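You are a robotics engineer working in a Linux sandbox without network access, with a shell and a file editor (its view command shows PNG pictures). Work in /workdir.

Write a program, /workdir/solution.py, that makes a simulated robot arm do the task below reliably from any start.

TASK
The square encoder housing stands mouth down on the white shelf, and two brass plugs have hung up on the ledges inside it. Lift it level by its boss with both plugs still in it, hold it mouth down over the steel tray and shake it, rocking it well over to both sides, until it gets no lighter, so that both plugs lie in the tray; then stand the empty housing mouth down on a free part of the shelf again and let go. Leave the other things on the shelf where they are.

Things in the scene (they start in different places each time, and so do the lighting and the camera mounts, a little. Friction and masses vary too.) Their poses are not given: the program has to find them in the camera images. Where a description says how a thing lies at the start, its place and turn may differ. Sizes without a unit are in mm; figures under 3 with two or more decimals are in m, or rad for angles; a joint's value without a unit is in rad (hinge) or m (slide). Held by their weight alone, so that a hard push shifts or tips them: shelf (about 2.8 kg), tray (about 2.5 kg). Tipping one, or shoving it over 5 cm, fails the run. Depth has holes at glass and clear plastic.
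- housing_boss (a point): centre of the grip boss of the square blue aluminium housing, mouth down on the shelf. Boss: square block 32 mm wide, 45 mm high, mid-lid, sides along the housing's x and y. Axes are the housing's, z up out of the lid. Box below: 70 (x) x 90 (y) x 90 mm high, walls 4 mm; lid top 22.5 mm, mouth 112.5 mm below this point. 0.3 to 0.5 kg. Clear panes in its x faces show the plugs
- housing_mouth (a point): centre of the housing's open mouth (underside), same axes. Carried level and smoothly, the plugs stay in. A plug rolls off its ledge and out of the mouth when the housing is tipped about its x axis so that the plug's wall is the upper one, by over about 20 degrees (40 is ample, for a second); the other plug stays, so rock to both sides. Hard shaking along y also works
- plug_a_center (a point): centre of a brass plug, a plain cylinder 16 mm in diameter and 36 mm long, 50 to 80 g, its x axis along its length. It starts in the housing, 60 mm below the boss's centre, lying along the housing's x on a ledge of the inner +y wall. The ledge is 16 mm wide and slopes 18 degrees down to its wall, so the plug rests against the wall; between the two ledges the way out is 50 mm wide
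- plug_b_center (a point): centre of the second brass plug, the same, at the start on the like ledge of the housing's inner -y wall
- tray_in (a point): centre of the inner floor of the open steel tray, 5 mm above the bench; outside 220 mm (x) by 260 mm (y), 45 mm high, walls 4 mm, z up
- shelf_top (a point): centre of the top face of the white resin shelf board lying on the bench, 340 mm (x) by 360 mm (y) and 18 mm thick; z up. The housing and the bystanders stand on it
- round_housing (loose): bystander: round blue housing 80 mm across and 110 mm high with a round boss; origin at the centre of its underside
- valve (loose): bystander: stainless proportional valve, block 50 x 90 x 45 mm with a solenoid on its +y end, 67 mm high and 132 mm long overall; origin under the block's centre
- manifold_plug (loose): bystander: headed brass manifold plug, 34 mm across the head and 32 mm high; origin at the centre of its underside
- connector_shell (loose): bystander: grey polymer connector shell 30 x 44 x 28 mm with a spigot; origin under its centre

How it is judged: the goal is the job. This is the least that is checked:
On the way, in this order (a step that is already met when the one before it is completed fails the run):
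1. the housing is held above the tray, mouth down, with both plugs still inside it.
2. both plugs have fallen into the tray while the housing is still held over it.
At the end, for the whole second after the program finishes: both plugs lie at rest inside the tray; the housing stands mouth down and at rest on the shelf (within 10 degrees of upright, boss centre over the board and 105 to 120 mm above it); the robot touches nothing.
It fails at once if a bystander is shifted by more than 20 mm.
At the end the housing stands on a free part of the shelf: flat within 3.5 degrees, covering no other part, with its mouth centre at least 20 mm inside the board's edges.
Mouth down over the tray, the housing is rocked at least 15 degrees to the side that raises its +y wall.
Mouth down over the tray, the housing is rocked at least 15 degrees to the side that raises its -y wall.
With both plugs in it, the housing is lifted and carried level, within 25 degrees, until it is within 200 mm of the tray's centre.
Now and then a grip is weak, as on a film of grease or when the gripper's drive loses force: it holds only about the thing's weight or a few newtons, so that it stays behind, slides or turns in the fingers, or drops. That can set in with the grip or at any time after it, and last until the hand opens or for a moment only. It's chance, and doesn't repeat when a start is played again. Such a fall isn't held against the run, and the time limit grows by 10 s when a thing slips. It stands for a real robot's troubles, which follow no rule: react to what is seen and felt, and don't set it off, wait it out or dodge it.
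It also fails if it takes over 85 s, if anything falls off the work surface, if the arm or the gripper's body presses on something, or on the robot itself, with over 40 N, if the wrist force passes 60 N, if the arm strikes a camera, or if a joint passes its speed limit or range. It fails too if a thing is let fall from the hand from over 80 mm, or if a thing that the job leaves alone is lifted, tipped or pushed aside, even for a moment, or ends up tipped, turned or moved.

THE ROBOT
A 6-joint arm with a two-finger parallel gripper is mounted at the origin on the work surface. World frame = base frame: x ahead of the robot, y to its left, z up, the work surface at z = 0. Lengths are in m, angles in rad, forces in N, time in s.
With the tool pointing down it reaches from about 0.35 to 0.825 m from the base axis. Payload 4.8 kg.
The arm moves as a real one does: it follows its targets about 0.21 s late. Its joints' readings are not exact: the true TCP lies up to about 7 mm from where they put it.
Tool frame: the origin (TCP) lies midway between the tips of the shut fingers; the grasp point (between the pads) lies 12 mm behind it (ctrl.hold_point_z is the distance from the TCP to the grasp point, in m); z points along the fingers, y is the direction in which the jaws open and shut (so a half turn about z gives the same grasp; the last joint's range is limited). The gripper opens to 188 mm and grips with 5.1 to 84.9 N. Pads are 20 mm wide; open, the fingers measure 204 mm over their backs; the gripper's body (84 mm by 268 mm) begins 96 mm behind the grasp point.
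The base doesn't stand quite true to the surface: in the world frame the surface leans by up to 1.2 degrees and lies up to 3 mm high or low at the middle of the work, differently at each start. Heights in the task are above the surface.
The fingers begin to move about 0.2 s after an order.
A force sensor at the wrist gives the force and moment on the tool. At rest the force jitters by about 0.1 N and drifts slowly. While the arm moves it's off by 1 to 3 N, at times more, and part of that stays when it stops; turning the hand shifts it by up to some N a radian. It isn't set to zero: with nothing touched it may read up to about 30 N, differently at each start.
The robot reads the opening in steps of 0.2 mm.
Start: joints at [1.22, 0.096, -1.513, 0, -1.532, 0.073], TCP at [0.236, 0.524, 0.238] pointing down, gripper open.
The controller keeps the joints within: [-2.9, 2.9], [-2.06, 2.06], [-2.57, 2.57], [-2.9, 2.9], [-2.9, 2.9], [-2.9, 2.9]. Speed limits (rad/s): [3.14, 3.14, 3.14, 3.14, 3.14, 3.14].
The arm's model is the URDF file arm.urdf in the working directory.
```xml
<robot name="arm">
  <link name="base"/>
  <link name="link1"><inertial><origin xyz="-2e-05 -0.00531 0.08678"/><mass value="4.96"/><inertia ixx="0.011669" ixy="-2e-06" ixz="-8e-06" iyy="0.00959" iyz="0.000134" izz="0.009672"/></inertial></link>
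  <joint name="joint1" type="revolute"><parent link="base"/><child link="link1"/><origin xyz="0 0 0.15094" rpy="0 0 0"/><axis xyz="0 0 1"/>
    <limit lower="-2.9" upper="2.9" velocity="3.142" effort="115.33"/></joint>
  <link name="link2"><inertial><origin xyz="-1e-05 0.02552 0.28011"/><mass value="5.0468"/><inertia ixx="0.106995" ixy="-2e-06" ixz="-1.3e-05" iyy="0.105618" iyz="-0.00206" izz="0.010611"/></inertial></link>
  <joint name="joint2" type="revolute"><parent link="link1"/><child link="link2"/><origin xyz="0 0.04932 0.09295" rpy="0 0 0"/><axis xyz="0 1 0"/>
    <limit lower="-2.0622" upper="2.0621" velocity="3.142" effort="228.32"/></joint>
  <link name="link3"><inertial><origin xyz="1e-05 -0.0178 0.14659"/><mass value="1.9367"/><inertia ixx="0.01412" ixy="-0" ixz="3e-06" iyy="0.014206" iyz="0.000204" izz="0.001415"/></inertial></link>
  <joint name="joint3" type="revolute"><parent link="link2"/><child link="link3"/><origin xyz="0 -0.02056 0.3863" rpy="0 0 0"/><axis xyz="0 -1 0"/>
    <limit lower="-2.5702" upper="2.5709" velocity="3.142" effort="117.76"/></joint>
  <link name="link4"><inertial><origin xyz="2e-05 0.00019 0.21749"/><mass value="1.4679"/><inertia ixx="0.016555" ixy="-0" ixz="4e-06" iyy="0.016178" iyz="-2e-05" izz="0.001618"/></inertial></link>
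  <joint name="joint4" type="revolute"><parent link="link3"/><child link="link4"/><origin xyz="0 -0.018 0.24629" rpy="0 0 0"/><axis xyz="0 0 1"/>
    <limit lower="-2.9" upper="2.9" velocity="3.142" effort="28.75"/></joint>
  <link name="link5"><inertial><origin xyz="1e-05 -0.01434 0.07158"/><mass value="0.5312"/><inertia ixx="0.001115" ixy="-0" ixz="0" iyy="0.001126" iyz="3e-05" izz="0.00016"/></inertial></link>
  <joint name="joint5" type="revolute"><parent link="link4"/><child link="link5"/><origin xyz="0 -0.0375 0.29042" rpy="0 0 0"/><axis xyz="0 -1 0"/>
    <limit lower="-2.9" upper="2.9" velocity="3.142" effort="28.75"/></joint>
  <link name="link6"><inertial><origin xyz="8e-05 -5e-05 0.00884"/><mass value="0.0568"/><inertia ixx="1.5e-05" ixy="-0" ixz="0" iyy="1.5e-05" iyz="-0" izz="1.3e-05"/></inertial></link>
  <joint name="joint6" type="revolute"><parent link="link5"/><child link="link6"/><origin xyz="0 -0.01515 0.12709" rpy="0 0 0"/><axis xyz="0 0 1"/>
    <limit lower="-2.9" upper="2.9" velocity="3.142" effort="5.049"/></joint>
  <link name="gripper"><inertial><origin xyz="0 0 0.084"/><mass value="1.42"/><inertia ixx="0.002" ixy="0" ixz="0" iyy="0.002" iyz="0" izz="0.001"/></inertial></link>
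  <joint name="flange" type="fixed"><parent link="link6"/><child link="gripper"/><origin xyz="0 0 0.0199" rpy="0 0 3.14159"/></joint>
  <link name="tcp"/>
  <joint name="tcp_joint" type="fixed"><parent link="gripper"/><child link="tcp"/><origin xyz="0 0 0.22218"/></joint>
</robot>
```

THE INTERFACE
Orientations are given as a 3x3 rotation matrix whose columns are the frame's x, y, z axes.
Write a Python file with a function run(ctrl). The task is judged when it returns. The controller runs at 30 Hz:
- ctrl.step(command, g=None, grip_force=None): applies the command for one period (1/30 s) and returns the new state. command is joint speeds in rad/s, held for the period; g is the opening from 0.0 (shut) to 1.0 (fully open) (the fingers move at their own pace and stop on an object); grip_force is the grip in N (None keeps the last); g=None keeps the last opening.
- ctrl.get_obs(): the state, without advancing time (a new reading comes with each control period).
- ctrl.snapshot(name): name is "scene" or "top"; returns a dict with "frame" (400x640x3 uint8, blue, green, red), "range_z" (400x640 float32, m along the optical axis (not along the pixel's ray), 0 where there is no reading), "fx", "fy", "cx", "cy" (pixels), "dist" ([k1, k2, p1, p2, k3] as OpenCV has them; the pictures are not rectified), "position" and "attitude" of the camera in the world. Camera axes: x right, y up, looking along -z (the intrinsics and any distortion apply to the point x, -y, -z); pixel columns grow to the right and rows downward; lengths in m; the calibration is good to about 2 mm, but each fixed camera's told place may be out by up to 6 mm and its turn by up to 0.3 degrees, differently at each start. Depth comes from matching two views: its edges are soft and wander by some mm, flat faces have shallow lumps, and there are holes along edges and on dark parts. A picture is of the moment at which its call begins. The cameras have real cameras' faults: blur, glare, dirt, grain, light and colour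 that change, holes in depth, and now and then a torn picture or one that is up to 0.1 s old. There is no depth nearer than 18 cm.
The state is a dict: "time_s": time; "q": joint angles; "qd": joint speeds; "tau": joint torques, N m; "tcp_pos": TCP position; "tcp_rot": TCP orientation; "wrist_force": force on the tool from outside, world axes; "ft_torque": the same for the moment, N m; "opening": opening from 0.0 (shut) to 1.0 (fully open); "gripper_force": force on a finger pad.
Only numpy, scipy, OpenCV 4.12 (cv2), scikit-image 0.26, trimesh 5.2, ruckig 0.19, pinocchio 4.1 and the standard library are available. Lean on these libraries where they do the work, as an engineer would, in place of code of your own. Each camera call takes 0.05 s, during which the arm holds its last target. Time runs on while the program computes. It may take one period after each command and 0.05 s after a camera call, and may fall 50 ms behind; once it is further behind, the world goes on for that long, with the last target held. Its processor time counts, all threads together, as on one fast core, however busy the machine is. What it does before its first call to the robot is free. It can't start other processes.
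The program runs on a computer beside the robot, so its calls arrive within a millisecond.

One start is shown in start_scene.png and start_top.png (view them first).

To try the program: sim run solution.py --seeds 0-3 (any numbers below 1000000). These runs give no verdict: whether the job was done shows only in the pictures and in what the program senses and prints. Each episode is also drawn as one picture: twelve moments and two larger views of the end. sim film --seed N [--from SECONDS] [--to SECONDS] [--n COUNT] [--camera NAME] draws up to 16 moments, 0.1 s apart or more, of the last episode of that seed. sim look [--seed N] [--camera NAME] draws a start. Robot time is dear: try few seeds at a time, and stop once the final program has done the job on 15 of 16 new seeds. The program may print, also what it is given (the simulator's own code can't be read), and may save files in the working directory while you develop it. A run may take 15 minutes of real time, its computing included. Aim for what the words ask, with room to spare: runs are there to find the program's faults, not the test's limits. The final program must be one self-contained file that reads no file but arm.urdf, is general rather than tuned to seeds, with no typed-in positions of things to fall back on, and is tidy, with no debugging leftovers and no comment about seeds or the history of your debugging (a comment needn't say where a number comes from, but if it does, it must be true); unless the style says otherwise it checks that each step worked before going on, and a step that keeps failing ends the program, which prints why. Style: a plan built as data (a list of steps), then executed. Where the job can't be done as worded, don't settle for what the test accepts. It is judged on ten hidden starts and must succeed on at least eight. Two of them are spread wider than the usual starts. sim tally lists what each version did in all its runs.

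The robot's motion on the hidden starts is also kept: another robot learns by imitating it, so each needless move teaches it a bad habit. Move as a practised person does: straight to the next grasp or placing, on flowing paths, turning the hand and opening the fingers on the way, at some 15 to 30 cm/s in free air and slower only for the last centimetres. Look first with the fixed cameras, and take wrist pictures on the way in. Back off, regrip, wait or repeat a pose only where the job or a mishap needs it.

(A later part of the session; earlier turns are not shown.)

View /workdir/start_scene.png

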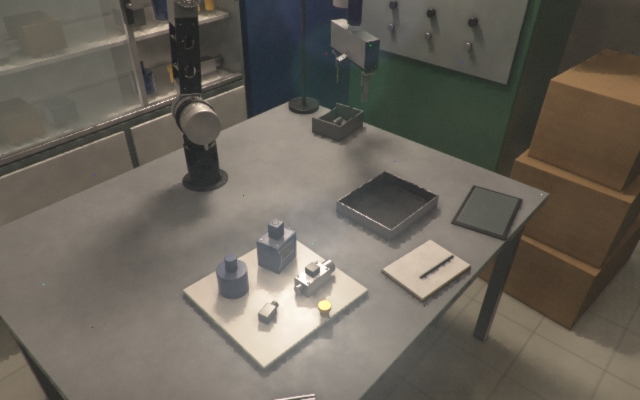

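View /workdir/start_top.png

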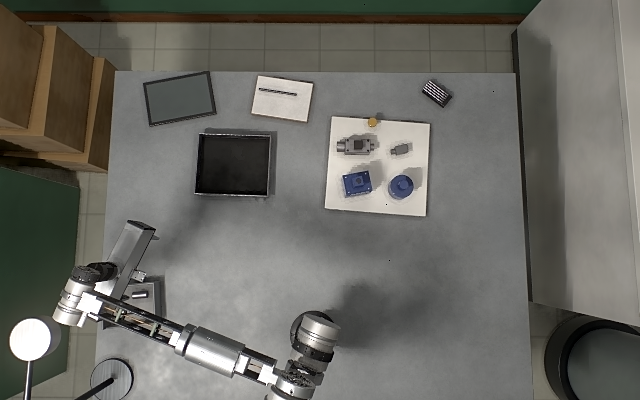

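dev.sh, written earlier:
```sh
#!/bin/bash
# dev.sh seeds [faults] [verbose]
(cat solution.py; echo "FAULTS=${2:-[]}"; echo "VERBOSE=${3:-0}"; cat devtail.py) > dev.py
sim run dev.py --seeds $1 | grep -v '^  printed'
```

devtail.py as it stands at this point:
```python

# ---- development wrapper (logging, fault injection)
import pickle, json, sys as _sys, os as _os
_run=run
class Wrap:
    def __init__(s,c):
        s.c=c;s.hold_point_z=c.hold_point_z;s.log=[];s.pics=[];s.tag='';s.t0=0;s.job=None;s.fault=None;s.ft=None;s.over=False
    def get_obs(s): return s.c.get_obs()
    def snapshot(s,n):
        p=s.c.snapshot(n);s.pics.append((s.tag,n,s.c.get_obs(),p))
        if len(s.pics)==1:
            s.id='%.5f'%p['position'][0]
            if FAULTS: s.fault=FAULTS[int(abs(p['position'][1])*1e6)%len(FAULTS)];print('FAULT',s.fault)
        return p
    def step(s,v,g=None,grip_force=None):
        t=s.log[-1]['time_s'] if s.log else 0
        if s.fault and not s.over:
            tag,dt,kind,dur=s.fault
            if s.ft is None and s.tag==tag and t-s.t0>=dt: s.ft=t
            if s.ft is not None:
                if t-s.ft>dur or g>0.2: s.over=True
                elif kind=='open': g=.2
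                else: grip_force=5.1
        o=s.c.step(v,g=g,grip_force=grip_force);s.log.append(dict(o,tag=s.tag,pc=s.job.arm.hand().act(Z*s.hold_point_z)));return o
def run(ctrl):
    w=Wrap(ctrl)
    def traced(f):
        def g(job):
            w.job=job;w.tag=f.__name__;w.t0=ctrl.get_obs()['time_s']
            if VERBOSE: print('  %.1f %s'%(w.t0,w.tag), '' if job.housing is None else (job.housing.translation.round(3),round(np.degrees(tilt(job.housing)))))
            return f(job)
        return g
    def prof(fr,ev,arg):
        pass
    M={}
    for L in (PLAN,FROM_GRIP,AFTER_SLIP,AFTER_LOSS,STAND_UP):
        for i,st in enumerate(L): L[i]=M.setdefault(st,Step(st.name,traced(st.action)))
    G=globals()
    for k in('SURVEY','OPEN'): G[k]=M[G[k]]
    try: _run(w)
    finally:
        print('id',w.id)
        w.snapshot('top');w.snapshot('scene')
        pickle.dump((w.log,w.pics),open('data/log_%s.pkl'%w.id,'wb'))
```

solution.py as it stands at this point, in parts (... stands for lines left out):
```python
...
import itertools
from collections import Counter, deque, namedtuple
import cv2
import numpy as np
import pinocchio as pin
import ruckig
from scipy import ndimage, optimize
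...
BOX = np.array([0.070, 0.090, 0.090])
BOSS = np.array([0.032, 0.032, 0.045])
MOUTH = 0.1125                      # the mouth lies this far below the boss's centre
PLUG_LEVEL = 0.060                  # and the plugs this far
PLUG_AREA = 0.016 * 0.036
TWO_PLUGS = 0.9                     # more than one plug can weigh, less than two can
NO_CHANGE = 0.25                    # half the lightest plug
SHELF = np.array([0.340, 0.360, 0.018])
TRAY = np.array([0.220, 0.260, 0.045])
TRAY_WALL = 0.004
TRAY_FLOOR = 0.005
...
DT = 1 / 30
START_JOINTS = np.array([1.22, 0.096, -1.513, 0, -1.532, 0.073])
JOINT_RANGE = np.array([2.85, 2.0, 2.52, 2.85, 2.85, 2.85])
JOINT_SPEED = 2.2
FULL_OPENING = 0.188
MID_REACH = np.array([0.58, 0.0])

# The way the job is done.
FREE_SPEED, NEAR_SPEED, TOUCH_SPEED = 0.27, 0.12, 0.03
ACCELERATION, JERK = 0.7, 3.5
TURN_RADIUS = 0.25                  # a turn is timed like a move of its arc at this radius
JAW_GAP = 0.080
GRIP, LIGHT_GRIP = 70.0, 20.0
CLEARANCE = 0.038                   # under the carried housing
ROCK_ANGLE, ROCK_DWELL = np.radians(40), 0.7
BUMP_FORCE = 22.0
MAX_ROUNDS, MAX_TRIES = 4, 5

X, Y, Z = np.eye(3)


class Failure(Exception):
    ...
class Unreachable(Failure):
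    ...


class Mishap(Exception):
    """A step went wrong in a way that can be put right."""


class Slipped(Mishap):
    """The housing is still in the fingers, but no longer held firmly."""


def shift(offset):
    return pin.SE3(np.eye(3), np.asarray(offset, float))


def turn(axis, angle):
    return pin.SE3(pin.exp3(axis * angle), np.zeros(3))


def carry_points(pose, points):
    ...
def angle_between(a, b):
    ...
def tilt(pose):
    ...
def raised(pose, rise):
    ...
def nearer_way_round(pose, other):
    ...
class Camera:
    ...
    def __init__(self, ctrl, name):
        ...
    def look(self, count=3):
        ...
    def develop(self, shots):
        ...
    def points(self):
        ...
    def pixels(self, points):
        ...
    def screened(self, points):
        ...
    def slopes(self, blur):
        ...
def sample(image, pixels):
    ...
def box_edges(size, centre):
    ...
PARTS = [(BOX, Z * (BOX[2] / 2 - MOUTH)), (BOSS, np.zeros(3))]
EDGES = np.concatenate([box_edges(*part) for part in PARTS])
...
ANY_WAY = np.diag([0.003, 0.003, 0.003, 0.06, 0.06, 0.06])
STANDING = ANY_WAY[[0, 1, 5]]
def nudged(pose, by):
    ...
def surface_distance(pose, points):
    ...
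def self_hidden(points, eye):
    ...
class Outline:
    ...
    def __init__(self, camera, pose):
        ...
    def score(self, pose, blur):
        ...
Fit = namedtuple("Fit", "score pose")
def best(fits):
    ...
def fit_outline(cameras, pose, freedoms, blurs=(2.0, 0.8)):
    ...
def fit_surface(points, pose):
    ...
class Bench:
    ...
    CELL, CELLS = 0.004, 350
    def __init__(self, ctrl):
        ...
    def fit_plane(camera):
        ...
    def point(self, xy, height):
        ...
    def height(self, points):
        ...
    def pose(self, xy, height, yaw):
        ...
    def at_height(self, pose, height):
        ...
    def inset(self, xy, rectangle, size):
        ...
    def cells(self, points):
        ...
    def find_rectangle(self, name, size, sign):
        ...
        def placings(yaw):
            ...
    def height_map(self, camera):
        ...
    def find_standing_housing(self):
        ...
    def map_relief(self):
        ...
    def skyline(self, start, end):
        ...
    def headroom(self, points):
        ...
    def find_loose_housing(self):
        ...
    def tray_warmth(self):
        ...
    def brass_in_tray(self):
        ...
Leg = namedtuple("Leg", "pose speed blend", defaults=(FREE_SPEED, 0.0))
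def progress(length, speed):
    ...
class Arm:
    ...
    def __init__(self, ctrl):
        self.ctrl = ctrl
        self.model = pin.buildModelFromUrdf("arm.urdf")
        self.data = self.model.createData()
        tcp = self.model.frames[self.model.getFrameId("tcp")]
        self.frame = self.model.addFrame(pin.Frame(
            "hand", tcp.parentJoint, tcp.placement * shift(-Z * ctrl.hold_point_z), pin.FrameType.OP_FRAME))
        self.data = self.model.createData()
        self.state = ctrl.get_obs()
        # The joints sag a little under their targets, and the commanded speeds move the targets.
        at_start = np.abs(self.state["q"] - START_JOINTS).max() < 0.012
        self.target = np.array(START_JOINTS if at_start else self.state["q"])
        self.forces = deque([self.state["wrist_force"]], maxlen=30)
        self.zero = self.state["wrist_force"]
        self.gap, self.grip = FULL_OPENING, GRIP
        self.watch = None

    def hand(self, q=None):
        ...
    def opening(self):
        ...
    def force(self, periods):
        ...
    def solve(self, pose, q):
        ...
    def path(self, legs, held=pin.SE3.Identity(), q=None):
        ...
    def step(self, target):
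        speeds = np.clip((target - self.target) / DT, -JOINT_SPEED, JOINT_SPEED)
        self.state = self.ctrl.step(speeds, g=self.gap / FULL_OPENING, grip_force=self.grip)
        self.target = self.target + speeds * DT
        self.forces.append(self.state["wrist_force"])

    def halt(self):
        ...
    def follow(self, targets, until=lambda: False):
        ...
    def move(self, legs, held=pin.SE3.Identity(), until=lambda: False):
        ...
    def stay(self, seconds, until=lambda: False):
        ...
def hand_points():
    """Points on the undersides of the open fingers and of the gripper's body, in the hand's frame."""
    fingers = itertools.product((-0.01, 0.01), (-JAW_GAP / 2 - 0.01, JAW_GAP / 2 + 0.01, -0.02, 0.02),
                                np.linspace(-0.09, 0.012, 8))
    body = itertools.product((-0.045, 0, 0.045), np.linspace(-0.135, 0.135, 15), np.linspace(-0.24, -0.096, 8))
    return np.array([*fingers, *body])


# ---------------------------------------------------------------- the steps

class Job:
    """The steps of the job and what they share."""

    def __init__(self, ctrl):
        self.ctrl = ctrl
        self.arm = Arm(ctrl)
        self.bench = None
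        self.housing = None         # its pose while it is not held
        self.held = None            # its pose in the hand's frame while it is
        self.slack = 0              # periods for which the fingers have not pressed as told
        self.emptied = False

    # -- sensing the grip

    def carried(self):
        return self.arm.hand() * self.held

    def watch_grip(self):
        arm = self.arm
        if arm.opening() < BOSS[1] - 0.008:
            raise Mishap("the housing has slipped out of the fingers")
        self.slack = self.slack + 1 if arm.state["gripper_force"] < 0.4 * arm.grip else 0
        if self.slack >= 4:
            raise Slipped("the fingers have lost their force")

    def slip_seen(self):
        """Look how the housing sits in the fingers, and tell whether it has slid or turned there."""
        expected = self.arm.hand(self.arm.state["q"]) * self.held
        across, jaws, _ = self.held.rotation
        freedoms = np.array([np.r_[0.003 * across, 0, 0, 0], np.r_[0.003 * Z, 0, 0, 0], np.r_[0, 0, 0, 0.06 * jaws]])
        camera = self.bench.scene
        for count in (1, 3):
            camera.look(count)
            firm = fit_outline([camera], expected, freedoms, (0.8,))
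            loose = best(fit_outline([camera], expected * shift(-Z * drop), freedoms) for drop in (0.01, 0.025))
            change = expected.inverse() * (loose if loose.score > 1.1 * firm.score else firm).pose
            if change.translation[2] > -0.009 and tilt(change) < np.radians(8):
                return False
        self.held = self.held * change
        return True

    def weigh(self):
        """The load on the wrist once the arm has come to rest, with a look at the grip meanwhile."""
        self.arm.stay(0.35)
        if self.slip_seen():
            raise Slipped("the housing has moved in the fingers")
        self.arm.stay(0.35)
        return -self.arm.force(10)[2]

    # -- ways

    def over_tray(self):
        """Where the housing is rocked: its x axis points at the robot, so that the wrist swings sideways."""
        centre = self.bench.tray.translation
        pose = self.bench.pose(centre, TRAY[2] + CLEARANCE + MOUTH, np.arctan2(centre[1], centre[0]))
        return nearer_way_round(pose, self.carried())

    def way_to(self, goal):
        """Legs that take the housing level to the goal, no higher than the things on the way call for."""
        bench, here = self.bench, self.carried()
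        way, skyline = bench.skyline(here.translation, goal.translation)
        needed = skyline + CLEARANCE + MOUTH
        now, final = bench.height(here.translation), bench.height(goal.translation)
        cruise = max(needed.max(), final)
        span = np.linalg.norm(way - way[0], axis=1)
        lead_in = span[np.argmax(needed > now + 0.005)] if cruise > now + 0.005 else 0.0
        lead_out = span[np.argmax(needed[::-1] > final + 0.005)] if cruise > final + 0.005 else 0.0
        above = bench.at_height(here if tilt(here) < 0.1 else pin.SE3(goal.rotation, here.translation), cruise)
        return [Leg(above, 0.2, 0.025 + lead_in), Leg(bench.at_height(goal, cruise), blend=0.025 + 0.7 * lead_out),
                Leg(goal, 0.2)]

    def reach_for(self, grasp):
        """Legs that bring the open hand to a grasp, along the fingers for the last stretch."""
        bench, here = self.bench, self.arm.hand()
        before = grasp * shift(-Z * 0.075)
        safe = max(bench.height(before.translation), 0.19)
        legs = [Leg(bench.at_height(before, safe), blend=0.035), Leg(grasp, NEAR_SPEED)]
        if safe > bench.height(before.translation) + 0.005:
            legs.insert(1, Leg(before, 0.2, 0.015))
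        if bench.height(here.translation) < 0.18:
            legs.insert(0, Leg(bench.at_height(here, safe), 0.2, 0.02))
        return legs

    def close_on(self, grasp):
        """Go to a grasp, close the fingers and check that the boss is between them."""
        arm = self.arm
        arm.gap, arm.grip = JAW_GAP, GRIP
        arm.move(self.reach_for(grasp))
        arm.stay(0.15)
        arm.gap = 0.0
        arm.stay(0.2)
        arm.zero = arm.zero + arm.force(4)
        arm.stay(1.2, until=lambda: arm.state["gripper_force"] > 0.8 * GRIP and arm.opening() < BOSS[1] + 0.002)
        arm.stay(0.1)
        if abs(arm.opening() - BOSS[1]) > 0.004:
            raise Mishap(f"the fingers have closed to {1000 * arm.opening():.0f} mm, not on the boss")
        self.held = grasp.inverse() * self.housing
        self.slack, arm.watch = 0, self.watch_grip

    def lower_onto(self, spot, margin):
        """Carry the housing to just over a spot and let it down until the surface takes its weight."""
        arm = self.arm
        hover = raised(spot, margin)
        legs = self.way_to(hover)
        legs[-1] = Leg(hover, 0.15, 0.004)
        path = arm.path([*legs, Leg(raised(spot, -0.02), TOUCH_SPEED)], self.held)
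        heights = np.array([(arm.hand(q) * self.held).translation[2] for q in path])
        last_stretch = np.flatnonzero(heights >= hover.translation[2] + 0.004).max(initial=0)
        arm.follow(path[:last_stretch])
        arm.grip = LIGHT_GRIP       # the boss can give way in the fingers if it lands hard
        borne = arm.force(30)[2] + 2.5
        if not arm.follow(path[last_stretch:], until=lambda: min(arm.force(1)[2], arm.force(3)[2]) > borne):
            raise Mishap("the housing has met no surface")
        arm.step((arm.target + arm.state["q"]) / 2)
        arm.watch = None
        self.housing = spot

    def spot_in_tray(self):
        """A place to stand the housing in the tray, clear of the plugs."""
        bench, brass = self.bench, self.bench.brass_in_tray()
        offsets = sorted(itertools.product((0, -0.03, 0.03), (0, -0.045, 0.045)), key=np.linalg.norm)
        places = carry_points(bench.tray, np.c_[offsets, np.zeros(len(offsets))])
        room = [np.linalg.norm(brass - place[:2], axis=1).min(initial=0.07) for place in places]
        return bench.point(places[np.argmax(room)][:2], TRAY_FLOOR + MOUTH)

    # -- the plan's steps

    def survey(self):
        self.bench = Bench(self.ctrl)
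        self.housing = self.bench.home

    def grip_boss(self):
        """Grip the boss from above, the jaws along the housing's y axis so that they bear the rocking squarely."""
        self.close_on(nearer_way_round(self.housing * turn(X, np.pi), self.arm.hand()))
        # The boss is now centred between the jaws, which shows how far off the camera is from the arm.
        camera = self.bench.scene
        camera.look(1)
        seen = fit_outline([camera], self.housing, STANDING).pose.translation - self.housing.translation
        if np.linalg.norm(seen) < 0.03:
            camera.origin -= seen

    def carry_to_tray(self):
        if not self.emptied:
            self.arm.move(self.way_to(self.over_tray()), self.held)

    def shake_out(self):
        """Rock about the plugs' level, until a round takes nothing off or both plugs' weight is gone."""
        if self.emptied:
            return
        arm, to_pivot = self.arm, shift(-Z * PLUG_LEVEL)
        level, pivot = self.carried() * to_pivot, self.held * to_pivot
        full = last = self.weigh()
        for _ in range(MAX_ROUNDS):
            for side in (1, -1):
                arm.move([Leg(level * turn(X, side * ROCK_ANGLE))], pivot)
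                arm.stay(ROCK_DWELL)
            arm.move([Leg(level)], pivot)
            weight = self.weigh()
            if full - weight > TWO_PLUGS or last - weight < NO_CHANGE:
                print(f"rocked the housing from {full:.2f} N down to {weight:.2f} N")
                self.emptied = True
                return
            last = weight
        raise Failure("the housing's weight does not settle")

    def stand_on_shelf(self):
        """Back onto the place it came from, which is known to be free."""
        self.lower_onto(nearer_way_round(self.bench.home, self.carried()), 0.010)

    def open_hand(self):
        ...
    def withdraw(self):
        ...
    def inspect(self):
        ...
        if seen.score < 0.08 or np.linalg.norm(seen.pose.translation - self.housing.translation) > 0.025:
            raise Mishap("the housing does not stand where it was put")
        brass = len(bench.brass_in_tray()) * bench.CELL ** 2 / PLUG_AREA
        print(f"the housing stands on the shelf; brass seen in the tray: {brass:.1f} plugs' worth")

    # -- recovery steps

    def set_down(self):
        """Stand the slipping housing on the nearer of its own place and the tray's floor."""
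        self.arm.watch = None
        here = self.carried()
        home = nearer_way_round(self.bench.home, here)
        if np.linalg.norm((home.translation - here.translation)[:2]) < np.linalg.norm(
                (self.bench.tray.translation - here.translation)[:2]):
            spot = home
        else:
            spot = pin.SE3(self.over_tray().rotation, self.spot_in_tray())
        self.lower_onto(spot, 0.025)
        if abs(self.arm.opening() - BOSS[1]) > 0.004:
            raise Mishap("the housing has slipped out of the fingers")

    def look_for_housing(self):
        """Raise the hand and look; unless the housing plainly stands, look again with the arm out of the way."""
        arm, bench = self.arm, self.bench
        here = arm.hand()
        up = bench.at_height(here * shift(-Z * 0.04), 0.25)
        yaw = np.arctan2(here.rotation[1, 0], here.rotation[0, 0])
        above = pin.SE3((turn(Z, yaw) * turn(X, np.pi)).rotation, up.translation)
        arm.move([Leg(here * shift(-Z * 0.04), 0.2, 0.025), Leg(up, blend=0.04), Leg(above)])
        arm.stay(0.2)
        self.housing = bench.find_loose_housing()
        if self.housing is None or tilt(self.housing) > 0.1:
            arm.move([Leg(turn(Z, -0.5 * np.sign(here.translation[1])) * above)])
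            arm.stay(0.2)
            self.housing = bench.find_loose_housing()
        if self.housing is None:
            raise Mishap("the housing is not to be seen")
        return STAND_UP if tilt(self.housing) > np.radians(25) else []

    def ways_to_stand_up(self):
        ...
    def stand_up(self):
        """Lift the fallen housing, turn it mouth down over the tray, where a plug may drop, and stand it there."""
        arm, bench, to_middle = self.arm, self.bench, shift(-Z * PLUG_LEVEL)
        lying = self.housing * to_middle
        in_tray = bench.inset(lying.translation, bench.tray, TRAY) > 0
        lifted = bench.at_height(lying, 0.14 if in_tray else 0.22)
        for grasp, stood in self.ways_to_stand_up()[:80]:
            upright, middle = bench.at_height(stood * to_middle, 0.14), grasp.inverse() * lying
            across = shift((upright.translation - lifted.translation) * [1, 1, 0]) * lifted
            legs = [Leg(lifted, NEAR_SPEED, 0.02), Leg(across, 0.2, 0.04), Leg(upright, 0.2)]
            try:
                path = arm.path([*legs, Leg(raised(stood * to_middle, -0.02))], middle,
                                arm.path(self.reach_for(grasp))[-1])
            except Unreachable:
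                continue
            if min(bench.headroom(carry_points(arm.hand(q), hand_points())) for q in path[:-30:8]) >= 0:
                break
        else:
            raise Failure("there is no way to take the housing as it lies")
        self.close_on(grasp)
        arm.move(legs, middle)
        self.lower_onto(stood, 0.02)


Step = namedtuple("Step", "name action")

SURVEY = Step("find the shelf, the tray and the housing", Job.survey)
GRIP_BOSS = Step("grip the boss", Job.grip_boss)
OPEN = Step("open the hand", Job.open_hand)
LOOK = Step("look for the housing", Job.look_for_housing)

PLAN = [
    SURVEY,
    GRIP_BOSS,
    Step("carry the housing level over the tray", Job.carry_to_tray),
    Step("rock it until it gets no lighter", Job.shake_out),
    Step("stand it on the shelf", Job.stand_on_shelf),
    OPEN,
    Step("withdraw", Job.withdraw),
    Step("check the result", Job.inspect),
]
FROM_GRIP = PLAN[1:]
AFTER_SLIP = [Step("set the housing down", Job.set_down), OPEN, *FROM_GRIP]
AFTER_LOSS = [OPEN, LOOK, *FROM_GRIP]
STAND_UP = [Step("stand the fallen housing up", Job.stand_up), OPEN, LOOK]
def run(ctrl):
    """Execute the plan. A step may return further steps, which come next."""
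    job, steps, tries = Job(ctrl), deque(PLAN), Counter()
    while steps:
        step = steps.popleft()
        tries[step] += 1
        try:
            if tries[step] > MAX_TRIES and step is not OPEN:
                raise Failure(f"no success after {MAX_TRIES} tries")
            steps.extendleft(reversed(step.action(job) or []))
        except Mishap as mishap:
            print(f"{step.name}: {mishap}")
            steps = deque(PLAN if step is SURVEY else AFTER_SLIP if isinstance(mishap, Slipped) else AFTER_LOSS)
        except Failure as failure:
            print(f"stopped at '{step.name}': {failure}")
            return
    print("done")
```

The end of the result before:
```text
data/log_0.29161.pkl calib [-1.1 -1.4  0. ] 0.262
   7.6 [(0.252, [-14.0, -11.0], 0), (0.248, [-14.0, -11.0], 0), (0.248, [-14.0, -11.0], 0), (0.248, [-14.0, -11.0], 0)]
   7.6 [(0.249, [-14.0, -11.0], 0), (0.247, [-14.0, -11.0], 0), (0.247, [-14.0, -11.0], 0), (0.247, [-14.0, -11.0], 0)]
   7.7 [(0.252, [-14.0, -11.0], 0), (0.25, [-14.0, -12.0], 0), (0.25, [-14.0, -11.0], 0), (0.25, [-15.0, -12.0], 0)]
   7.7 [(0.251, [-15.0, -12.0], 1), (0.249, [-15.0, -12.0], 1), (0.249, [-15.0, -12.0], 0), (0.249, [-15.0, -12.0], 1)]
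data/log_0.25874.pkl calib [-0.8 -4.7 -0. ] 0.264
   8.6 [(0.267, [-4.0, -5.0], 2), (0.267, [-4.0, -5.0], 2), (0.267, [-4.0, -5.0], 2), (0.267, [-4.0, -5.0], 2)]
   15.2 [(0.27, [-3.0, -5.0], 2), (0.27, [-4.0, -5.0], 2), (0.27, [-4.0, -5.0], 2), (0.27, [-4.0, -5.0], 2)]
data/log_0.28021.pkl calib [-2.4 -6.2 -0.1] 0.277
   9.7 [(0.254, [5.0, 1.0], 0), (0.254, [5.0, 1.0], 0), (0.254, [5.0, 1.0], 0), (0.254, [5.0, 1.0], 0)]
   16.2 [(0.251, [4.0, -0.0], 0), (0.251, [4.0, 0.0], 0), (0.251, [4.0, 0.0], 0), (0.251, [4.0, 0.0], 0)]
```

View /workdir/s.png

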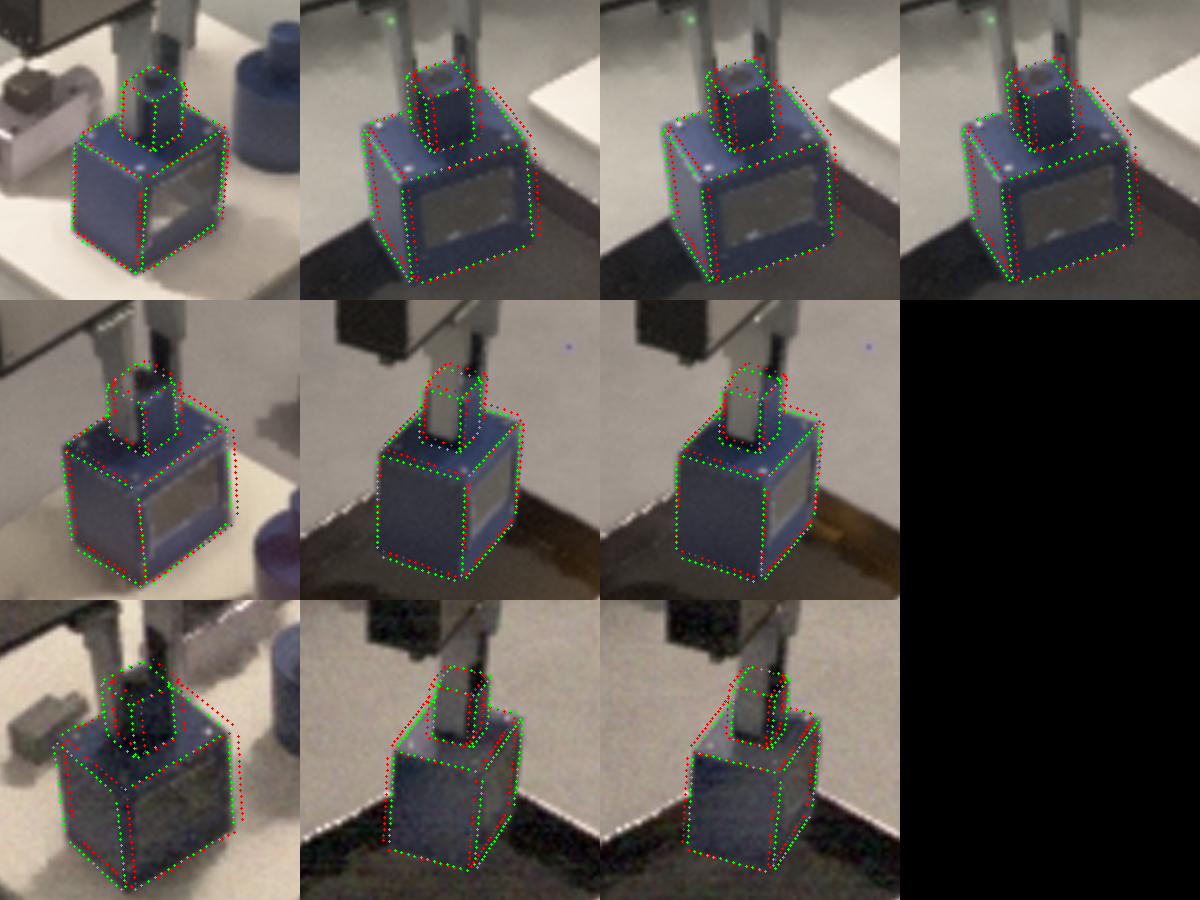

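```bash
cd /workdir; python - <<'E'
s=open('solution.py').read()
a=s.index("        across, jaws, _ = self.held.rotation");b=s.index("    def weigh(self)")
s=s[:a]+'''        camera, jaws = self.bench.scene, self.held.rotation[1]
        sideways = np.cross(Z, expected.actInv(camera.origin))      # takes up the camera's own error
        freedoms = np.array([np.r_[0.003 * sideways / np.linalg.norm(sideways), 0, 0, 0], ANY_WAY[2],
                             np.r_[0, 0, 0, 0.06 * jaws]])
        for count in (1, 3):
            camera.look(count)
            firm = fit_outline([camera], expected, freedoms, (1.5, 0.8))
            loose = best(fit_outline([camera], expected * shift(-Z * drop), freedoms) for drop in (0.012, 0.026))
            change = expected.inverse() * (loose if loose.score > 1.1 * firm.score else firm).pose
            if change.translation[2] > -0.009 and tilt(change) < np.radians(8):
                return False
        self.held = self.held * pin.SE3(change.rotation, change.translation * Z)
        return True

'''+s[b:]
s=s.replace('''        self.close_on(nearer_way_round(self.housing * turn(X, np.pi), self.arm.hand()))
''','''        x, y, _ = self.housing.translation
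        wrist_straight = turn(Z, np.arctan2(y, x)) * turn(X, np.pi)
        self.close_on(nearer_way_round(self.housing * turn(X, np.pi), wrist_straight))
''')
s=s.replace('''        before = grasp * shift(-Z * 0.075)
''','''        if np.linalg.norm(grasp.actInv(here.translation)[:2]) < 0.015 and angle_between(here, grasp) < 0.3:
            return [Leg(grasp, NEAR_SPEED)]
        before = grasp * shift(-Z * 0.075)
''')
open('solution.py','w').write(s)
E
./dev.sh 6-13
```

```text
seed 6: ran (21.91 s, 0.79 s of it while the program computed)
  peaks (forces smoothed over 0.04 s; joint_speed as a share of its limit): {'wrist_N': 15.99, 'joint_speed': 0.34}
    rocked the housing from 5.63 N down to 4.48 N
    the housing stands on the shelf; brass seen in the tray: 1.9 plugs' worth
    done
    id 0.33199
seed 7: ran (22.21 s, 0.56 s of it while the program computed)
  peaks (forces smoothed over 0.04 s; joint_speed as a share of its limit): {'wrist_N': 9.27, 'joint_speed': 0.35}
    rocked the housing from 5.94 N down to 4.86 N
    the housing stands on the shelf; brass seen in the tray: 2.3 plugs' worth
    done
    id 0.24992
seed 8: ran (22.98 s, 0.73 s of it while the program computed)
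  peaks (forces smoothed over 0.04 s; joint_speed as a share of its limit): {'wrist_N': 8.62, 'joint_speed': 0.34}
    rocked the housing from 5.97 N down to 4.86 N
    the housing stands on the shelf; brass seen in the tray: 2.3 plugs' worth
    done
    id 0.31390
seed 9: ran (21.97 s, 0.68 s of it while the program computed)
  peaks (forces smoothed over 0.04 s; joint_speed as a share of its limit): {'wrist_N': 15.16, 'joint_speed': 0.34}
    rocked the housing from 4.53 N down to 3.45 N
    the housing stands on the shelf; brass seen in the tray: 2.0 plugs' worth
    done
    id 0.30394
seed 10: ran (22.21 s, 0.66 s of it while the program computed)
  peaks (forces smoothed over 0.04 s; joint_speed as a share of its limit): {'wrist_N': 9.66, 'joint_speed': 0.34}
    rocked the housing from 5.12 N down to 4.11 N
    the housing stands on the shelf; brass seen in the tray: 2.0 plugs' worth
    done
    id 0.33073
seed 11: ran (21.71 s, 0.82 s of it while the program computed)
  peaks (forces smoothed over 0.04 s; joint_speed as a share of its limit): {'wrist_N': 15.01, 'joint_speed': 0.35}
    rocked the housing from 5.78 N down to 4.62 N
    the housing stands on the shelf; brass seen in the tray: 2.3 plugs' worth
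    done
    id 0.26269
seed 12: ran (22.12 s, 0.7 s of it while the program computed)
  peaks (forces smoothed over 0.04 s; joint_speed as a share of its limit): {'wrist_N': 14.58, 'joint_speed': 0.34}
    rocked the housing from 5.28 N down to 4.33 N
    the housing stands on the shelf; brass seen in the tray: 1.6 plugs' worth
    done
    id 0.26595
seed 13: ran (23.22 s, 0.8 s of it while the program computed)
  peaks (forces smoothed over 0.04 s; joint_speed as a share of its limit): {'wrist_N': 11.88, 'joint_speed': 0.35}
    rocked the housing from 4.76 N down to 3.61 N
    the housing stands on the shelf; brass seen in the tray: 2.4 plugs' worth
    done
    id 0.32463
seed 6 drawn, picture: /workdir/pics/film_23_6.png
seed 7 drawn, picture: /workdir/pics/film_23_7.png
seed 8 drawn, picture: /workdir/pics/film_23_8.png
seed 9 drawn, picture: /workdir/pics/film_23_9.png
seed 10 drawn, picture: /workdir/pics/film_23_10.png
seed 11 drawn, picture: /workdir/pics/film_23_11.png
seed 12 drawn, picture: /workdir/pics/film_23_12.png
seed 13 drawn, picture: /workdir/pics/film_23_13.png
8 run
```

```bash
cd /workdir; python - <<'E'
s=open('solution.py').read()
def rep(a,b):
    global s
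    assert s.count(a)==1,(s.count(a),a)
    s=s.replace(a,b)
def between(a,b,new):
    global s
    i=s.index(a);j=s.index(b,i);s=s[:i]+new+s[j:]
rep("GRIP, LIGHT_GRIP = 70.0, 20.0","GRIP = 70.0")
rep("0.27, 0.12, 0.03","0.27, 0.12, 0.035")
rep("CLEARANCE = 0.038                   # under the carried housing\n","CLEARANCE = 0.038                   # under the carried housing\nLANDING = 0.025                     # the last stretch down to a surface, done by feel\n")
rep("self.gap, self.grip = FULL_OPENING, GRIP","self.gap = FULL_OPENING")
rep("grip_force=self.grip","grip_force=GRIP")
rep('''    """The housing is still in the fingers, but no longer held firmly."""
''','''    """The housing is still in the fingers, but no longer held firmly."""


class WeakGrip(Mishap):
    """The fingers have closed on the boss without force; the housing has not been moved."""
''')
between("    def watch_grip(self):","    def slip_seen",'''    def watch_loss(self):
        if self.arm.opening() < BOSS[1] - 0.008:
            raise Mishap("the housing has slipped out of the fingers")

    def watch_grip(self):
        self.watch_loss()
        self.slack = self.slack + 1 if self.arm.state["gripper_force"] < 0.4 * GRIP else 0
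        if self.slack >= 4:
            raise Slipped("the fingers have lost their force")

''')
rep('''        way, skyline = bench.skyline(here.translation, goal.translation)
''','''        if np.linalg.norm((goal.translation - here.translation)[:2]) < 0.015:
            return [Leg(goal, 0.2)]
        way, skyline = bench.skyline(here.translation, goal.translation)
''')
rep("arm.gap, arm.grip = JAW_GAP, GRIP","arm.gap = JAW_GAP")
rep('''        self.held = grasp.inverse() * self.housing
''','''        if arm.state["gripper_force"] < 0.4 * GRIP:
            raise WeakGrip("the fingers have closed without force")
        self.held = grasp.inverse() * self.housing
''')
rep("arm.stay(1.2, until","arm.stay(0.8, until")
between("    def lower_onto","    def spot_in_tray",'''    def lower_onto(self, spot):
        """Carry the housing to just over a spot and let it down until the surface takes its weight."""
        arm, hover = self.arm, raised(spot, LANDING)
        legs = [Leg(raised(spot, -0.02), TOUCH_SPEED)]
        if np.linalg.norm(self.carried().translation - spot.translation) > LANDING:
            *way, last = self.way_to(hover)
            legs = [*way, last._replace(blend=0.003), *legs]
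        path = arm.path(legs, self.held)
        heights = np.array([(arm.hand(q) * self.held).translation[2] for q in path])
        last_stretch = np.flatnonzero(heights >= hover.translation[2] - 0.003).max(initial=0)
        arm.follow(path[:last_stretch])
        borne = arm.force(30)[2] + 2.5
        if not arm.follow(path[last_stretch:], until=lambda: min(arm.force(1)[2], arm.force(3)[2] + 0.5) > borne):
            raise Mishap("the housing has met no surface")
        arm.step(0.3 * arm.target + 0.7 * arm.state["q"])
        self.housing = spot

''')
rep('''        if not self.emptied:
            self.arm.move(self.way_to(self.over_tray()), self.held)''','''        self.arm.move(self.way_to(self.over_tray()), self.held)''')
rep('''        if self.emptied:
            return
''','')
rep("self.carried()), 0.010)","self.carried()))")
rep("self.lower_onto(stood, 0.02)","self.lower_onto(stood)")
between("    def set_down","    def look_for_housing",'''    def set_down(self):
        """Stand the slipping housing on the nearer of its own place and the tray's floor."""
        arm, bench, here = self.arm, self.bench, self.carried()
        arm.watch = self.watch_loss
        if arm.force(3)[2] > -1.0 and bench.height(here.translation) > SHELF[2] + MOUTH + LANDING:
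            raise Mishap("the housing's weight is gone")
        to_home, to_tray = (np.linalg.norm((p.translation - here.translation)[:2]) for p in (bench.home, bench.tray))
        if to_home < to_tray:
            self.stand_on_shelf()
        else:
            self.lower_onto(pin.SE3(self.over_tray().rotation, self.spot_in_tray()))

''')
rep('''    # -- the plan's steps
''','''    # -- what is achieved

    def is_empty(self):
        return self.emptied

    def is_back(self):
        """The emptied housing stands, let go, on its place."""
        return (self.emptied and self.held is None and tilt(self.housing) < 0.1
                and np.linalg.norm(self.housing.translation - self.bench.home.translation) < 0.012)

    def is_clear(self):
        return np.linalg.norm(self.arm.hand().translation - self.housing.translation) > 0.06

    # -- the plan's steps
''')
between("Step = namedtuple","def run(",'''Step = namedtuple("Step", "name action unless", defaults=(lambda job: False,))

OPEN = Step("open the hand", Job.open_hand)
LOOK = Step("look for the housing", Job.look_for_housing)

PLAN = [
    Step("find the shelf, the tray and the housing", Job.survey),
    Step("grip the boss", Job.grip_boss, unless=Job.is_back),
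    Step("carry the housing level over the tray", Job.carry_to_tray, unless=Job.is_empty),
    Step("rock it until it gets no lighter", Job.shake_out, unless=Job.is_empty),
    Step("stand it on the shelf", Job.stand_on_shelf, unless=Job.is_back),
    OPEN,
    Step("withdraw", Job.withdraw, unless=Job.is_clear),
    Step("check the result", Job.inspect),
]

# What is done after each kind of mishap, before the plan is taken up again at the grip.
RECOVERY = {
    WeakGrip: [OPEN],
    Slipped: [Step("set the housing down", Job.set_down), OPEN],
    Mishap: [OPEN, LOOK],
}
STAND_UP = [Step("stand the fallen housing up", Job.stand_up), OPEN, LOOK]


''')
between("        step = steps.popleft()","        except Failure",'''        step = steps.popleft()
        if step.unless(job):
            continue
        tries[step] += 1
        try:
            if tries[step] > MAX_TRIES and step is not OPEN:
                raise Failure(f"no success after {MAX_TRIES} tries")
            steps.extendleft(reversed(step.action(job) or []))
        except Mishap as mishap:
            print(f"{step.name}: {mishap}")
            steps = deque(PLAN if step is PLAN[0] else RECOVERY[type(mishap)] + PLAN[1:])
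''')
rep('''        self.close_on(grasp)
        arm.move(legs, middle)
''','''        try:
            self.close_on(grasp)
            arm.watch = self.watch_loss
        except WeakGrip as weak:
            raise Mishap(weak) from weak
        arm.move(legs, middle)
''')
open('solution.py','w').write(s)
d=open('devtail.py').read()
d=d.replace("(PLAN,FROM_GRIP,AFTER_SLIP,AFTER_LOSS,STAND_UP)","(PLAN,*RECOVERY.values(),STAND_UP)").replace("traced(st.action)))","traced(st.action),st.unless))").replace("('SURVEY','OPEN')","('OPEN',)")
open('devtail.py','w').write(d)
E
./dev.sh 14-15 "[('shake_out',2.3,'open',.3)]" 1;  ./dev.sh 16 "[('carry_to_tray',0,'open',.7)]" 1; ./dev.sh 17 "[('carry_to_tray',1.5,'weak',20)]" 1
```

```text
seed 14: stopped at 58.74 s: the program stopped with an error, or used up its computing time (58.74 s, 5.12 s of it while the program computed)
  peaks (forces smoothed over 0.04 s; joint_speed as a share of its limit): {'wrist_N': 11.85, 'joint_speed': 0.41}
    Traceback (most recent call last):
      File "/workdir/dev.py", line 930, in run
        pickle.dump((w.log,w.pics),open('data/log_%s.pkl'%w.id,'wb'))
        ~~~~~~~~~~~^^^^^^^^^^^^^^^^^^^^^^^^^^^^^^^^^^^^^^^^^^^^^^^^^^
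    OSError: [Errno 27] File too large
      0.0 survey 
    FAULT ('shake_out', 2.3, 'open', 0.3)
      1.1 grip_boss (array([ 0.537, -0.115,  0.13 ]), 1)
      5.7 carry_to_tray (array([ 0.537, -0.115,  0.13 ]), 1)
      8.2 shake_out (array([ 0.537, -0.115,  0.13 ]), 1)
    rock it until it gets no lighter: the fingers have lost their force
      10.8 set_down (array([ 0.537, -0.115,  0.13 ]), 1)
    set the housing down: the housing's weight is gone
      10.8 open_hand (array([ 0.537, -0.115,  0.13 ]), 1)
      11.2 look_for_housing (array([ 0.537, -0.115,  0.13 ]), 1)
      17.8 stand_up (array([0.542, 0.388, 0.059]), 83)
      27.7 open_hand (array([0.587, 0.264, 0.117]), 1)
      28.1 look_for_housing (array([0.587, 0.264, 0.117]), 1)
      35.5 grip_boss (array([0.59 , 0.267, 0.116]), 2)
      38.8 carry_to_tray (array([0.59 , 0.267, 0.116]), 2)
      39.9 shake_out (array([0.59 , 0.267, 0.116]), 2)
    rocked the housing from 5.03 N down to 4.62 N
      53.7 stand_on_shelf (array([0.59 , 0.267, 0.116]), 2)
      56.9 open_hand (array([ 0.537, -0.115,  0.13 ]), 1)
      57.3 withdraw (array([ 0.537, -0.115,  0.13 ]), 1)
      58.2 inspect (array([ 0.537, -0.115,  0.13 ]), 1)
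    the housing stands on the shelf; brass seen in the tray: 2.7 plugs' worth
    done
    id 0.28440
seed 15: ran (36.8 s, 1.77 s of it while the program computed)
  peaks (forces smoothed over 0.04 s; joint_speed as a share of its limit): {'wrist_N': 15.84, 'joint_speed': 0.34}
      0.0 survey 
    FAULT ('shake_out', 2.3, 'open', 0.3)
      0.9 grip_boss (array([0.486, 0.115, 0.133]), 1)
      4.7 carry_to_tray (array([0.486, 0.115, 0.133]), 1)
      6.8 shake_out (array([0.486, 0.115, 0.133]), 1)
    rock it until it gets no lighter: the fingers have lost their force
      9.5 set_down (array([0.486, 0.115, 0.133]), 1)
    set the housing down: the housing's weight is gone
      9.5 open_hand (array([0.486, 0.115, 0.133]), 1)
      9.8 look_for_housing (array([0.486, 0.115, 0.133]), 1)
      13.1 grip_boss (array([ 0.514, -0.13 ,  0.113]), 2)
      15.5 carry_to_tray (array([ 0.514, -0.13 ,  0.113]), 2)
      16.8 shake_out (array([ 0.514, -0.13 ,  0.113]), 2)
    rocked the housing from 4.57 N down to 3.71 N
      30.6 stand_on_shelf (array([ 0.514, -0.13 ,  0.113]), 2)
      33.6 open_hand (array([0.486, 0.115, 0.133]), 1)
      34.0 withdraw (array([0.486, 0.115, 0.133]), 1)
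      34.9 inspect (array([0.486, 0.115, 0.133]), 1)
    the housing stands on the shelf; brass seen in the tray: 2.0 plugs' worth
    done
    id 0.27065
seed 14 drawn, picture: /workdir/pics/film_25_14.png
seed 15 drawn, picture: /workdir/pics/film_25_15.png
2 run
seed 16: ran (30.63 s, 1.7 s of it while the program computed)
  peaks (forces smoothed over 0.04 s; joint_speed as a share of its limit): {'wrist_N': 8.19, 'joint_speed': 0.34}
      0.0 survey 
    FAULT ('carry_to_tray', 0, 'open', 0.7)
      1.0 grip_boss (array([ 0.63 , -0.306,  0.133]), 0)
      6.4 carry_to_tray (array([ 0.63 , -0.306,  0.133]), 0)
    carry the housing level over the tray: the fingers have lost their force
      6.8 set_down (array([ 0.63 , -0.306,  0.133]), 0)
    set the housing down: the housing's weight is gone
      6.8 open_hand (array([ 0.63 , -0.306,  0.133]), 0)
      7.1 look_for_housing (array([ 0.63 , -0.306,  0.133]), 0)
      9.7 grip_boss (array([ 0.63 , -0.304,  0.131]), 2)
      11.9 carry_to_tray (array([ 0.63 , -0.304,  0.131]), 2)
      15.7 shake_out (array([ 0.63 , -0.304,  0.131]), 2)
    rocked the housing from 5.72 N down to 4.70 N
      23.0 stand_on_shelf (array([ 0.63 , -0.304,  0.131]), 2)
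      27.5 open_hand (array([ 0.63 , -0.306,  0.133]), 0)
      27.9 withdraw (array([ 0.63 , -0.306,  0.133]), 0)
      28.8 inspect (array([ 0.63 , -0.306,  0.133]), 0)
    the housing stands on the shelf; brass seen in the tray: 1.5 plugs' worth
    done
    id 0.28596
seed 16 drawn, picture: /workdir/pics/film_26_16.png
1 run
seed 17: ran (27.95 s, 0.82 s of it while the program computed)
  peaks (forces smoothed over 0.04 s; joint_speed as a share of its limit): {'wrist_N': 12.38, 'joint_speed': 0.35}
      0.0 survey 
    FAULT ('carry_to_tray', 1.5, 'weak', 20)
      1.1 grip_boss (array([0.389, 0.25 , 0.135]), 1)
      4.5 carry_to_tray (array([0.389, 0.25 , 0.135]), 1)
    carry the housing level over the tray: the fingers have lost their force
      6.1 set_down (array([0.389, 0.25 , 0.135]), 1)
      8.8 open_hand (array([0.389, 0.25 , 0.135]), 1)
      9.2 grip_boss (array([0.389, 0.25 , 0.135]), 1)
      10.2 carry_to_tray (array([0.389, 0.25 , 0.135]), 1)
      13.5 shake_out (array([0.389, 0.25 , 0.135]), 1)
    rocked the housing from 5.59 N down to 4.00 N
      20.8 stand_on_shelf (array([0.389, 0.25 , 0.135]), 1)
      24.8 open_hand (array([0.389, 0.25 , 0.135]), 1)
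      25.2 withdraw (array([0.389, 0.25 , 0.135]), 1)
      26.1 inspect (array([0.389, 0.25 , 0.135]), 1)
    the housing stands on the shelf; brass seen in the tray: 2.5 plugs' worth
    done
    id 0.29980
seed 17 drawn, picture: /workdir/pics/film_27_17.png
1 run
```

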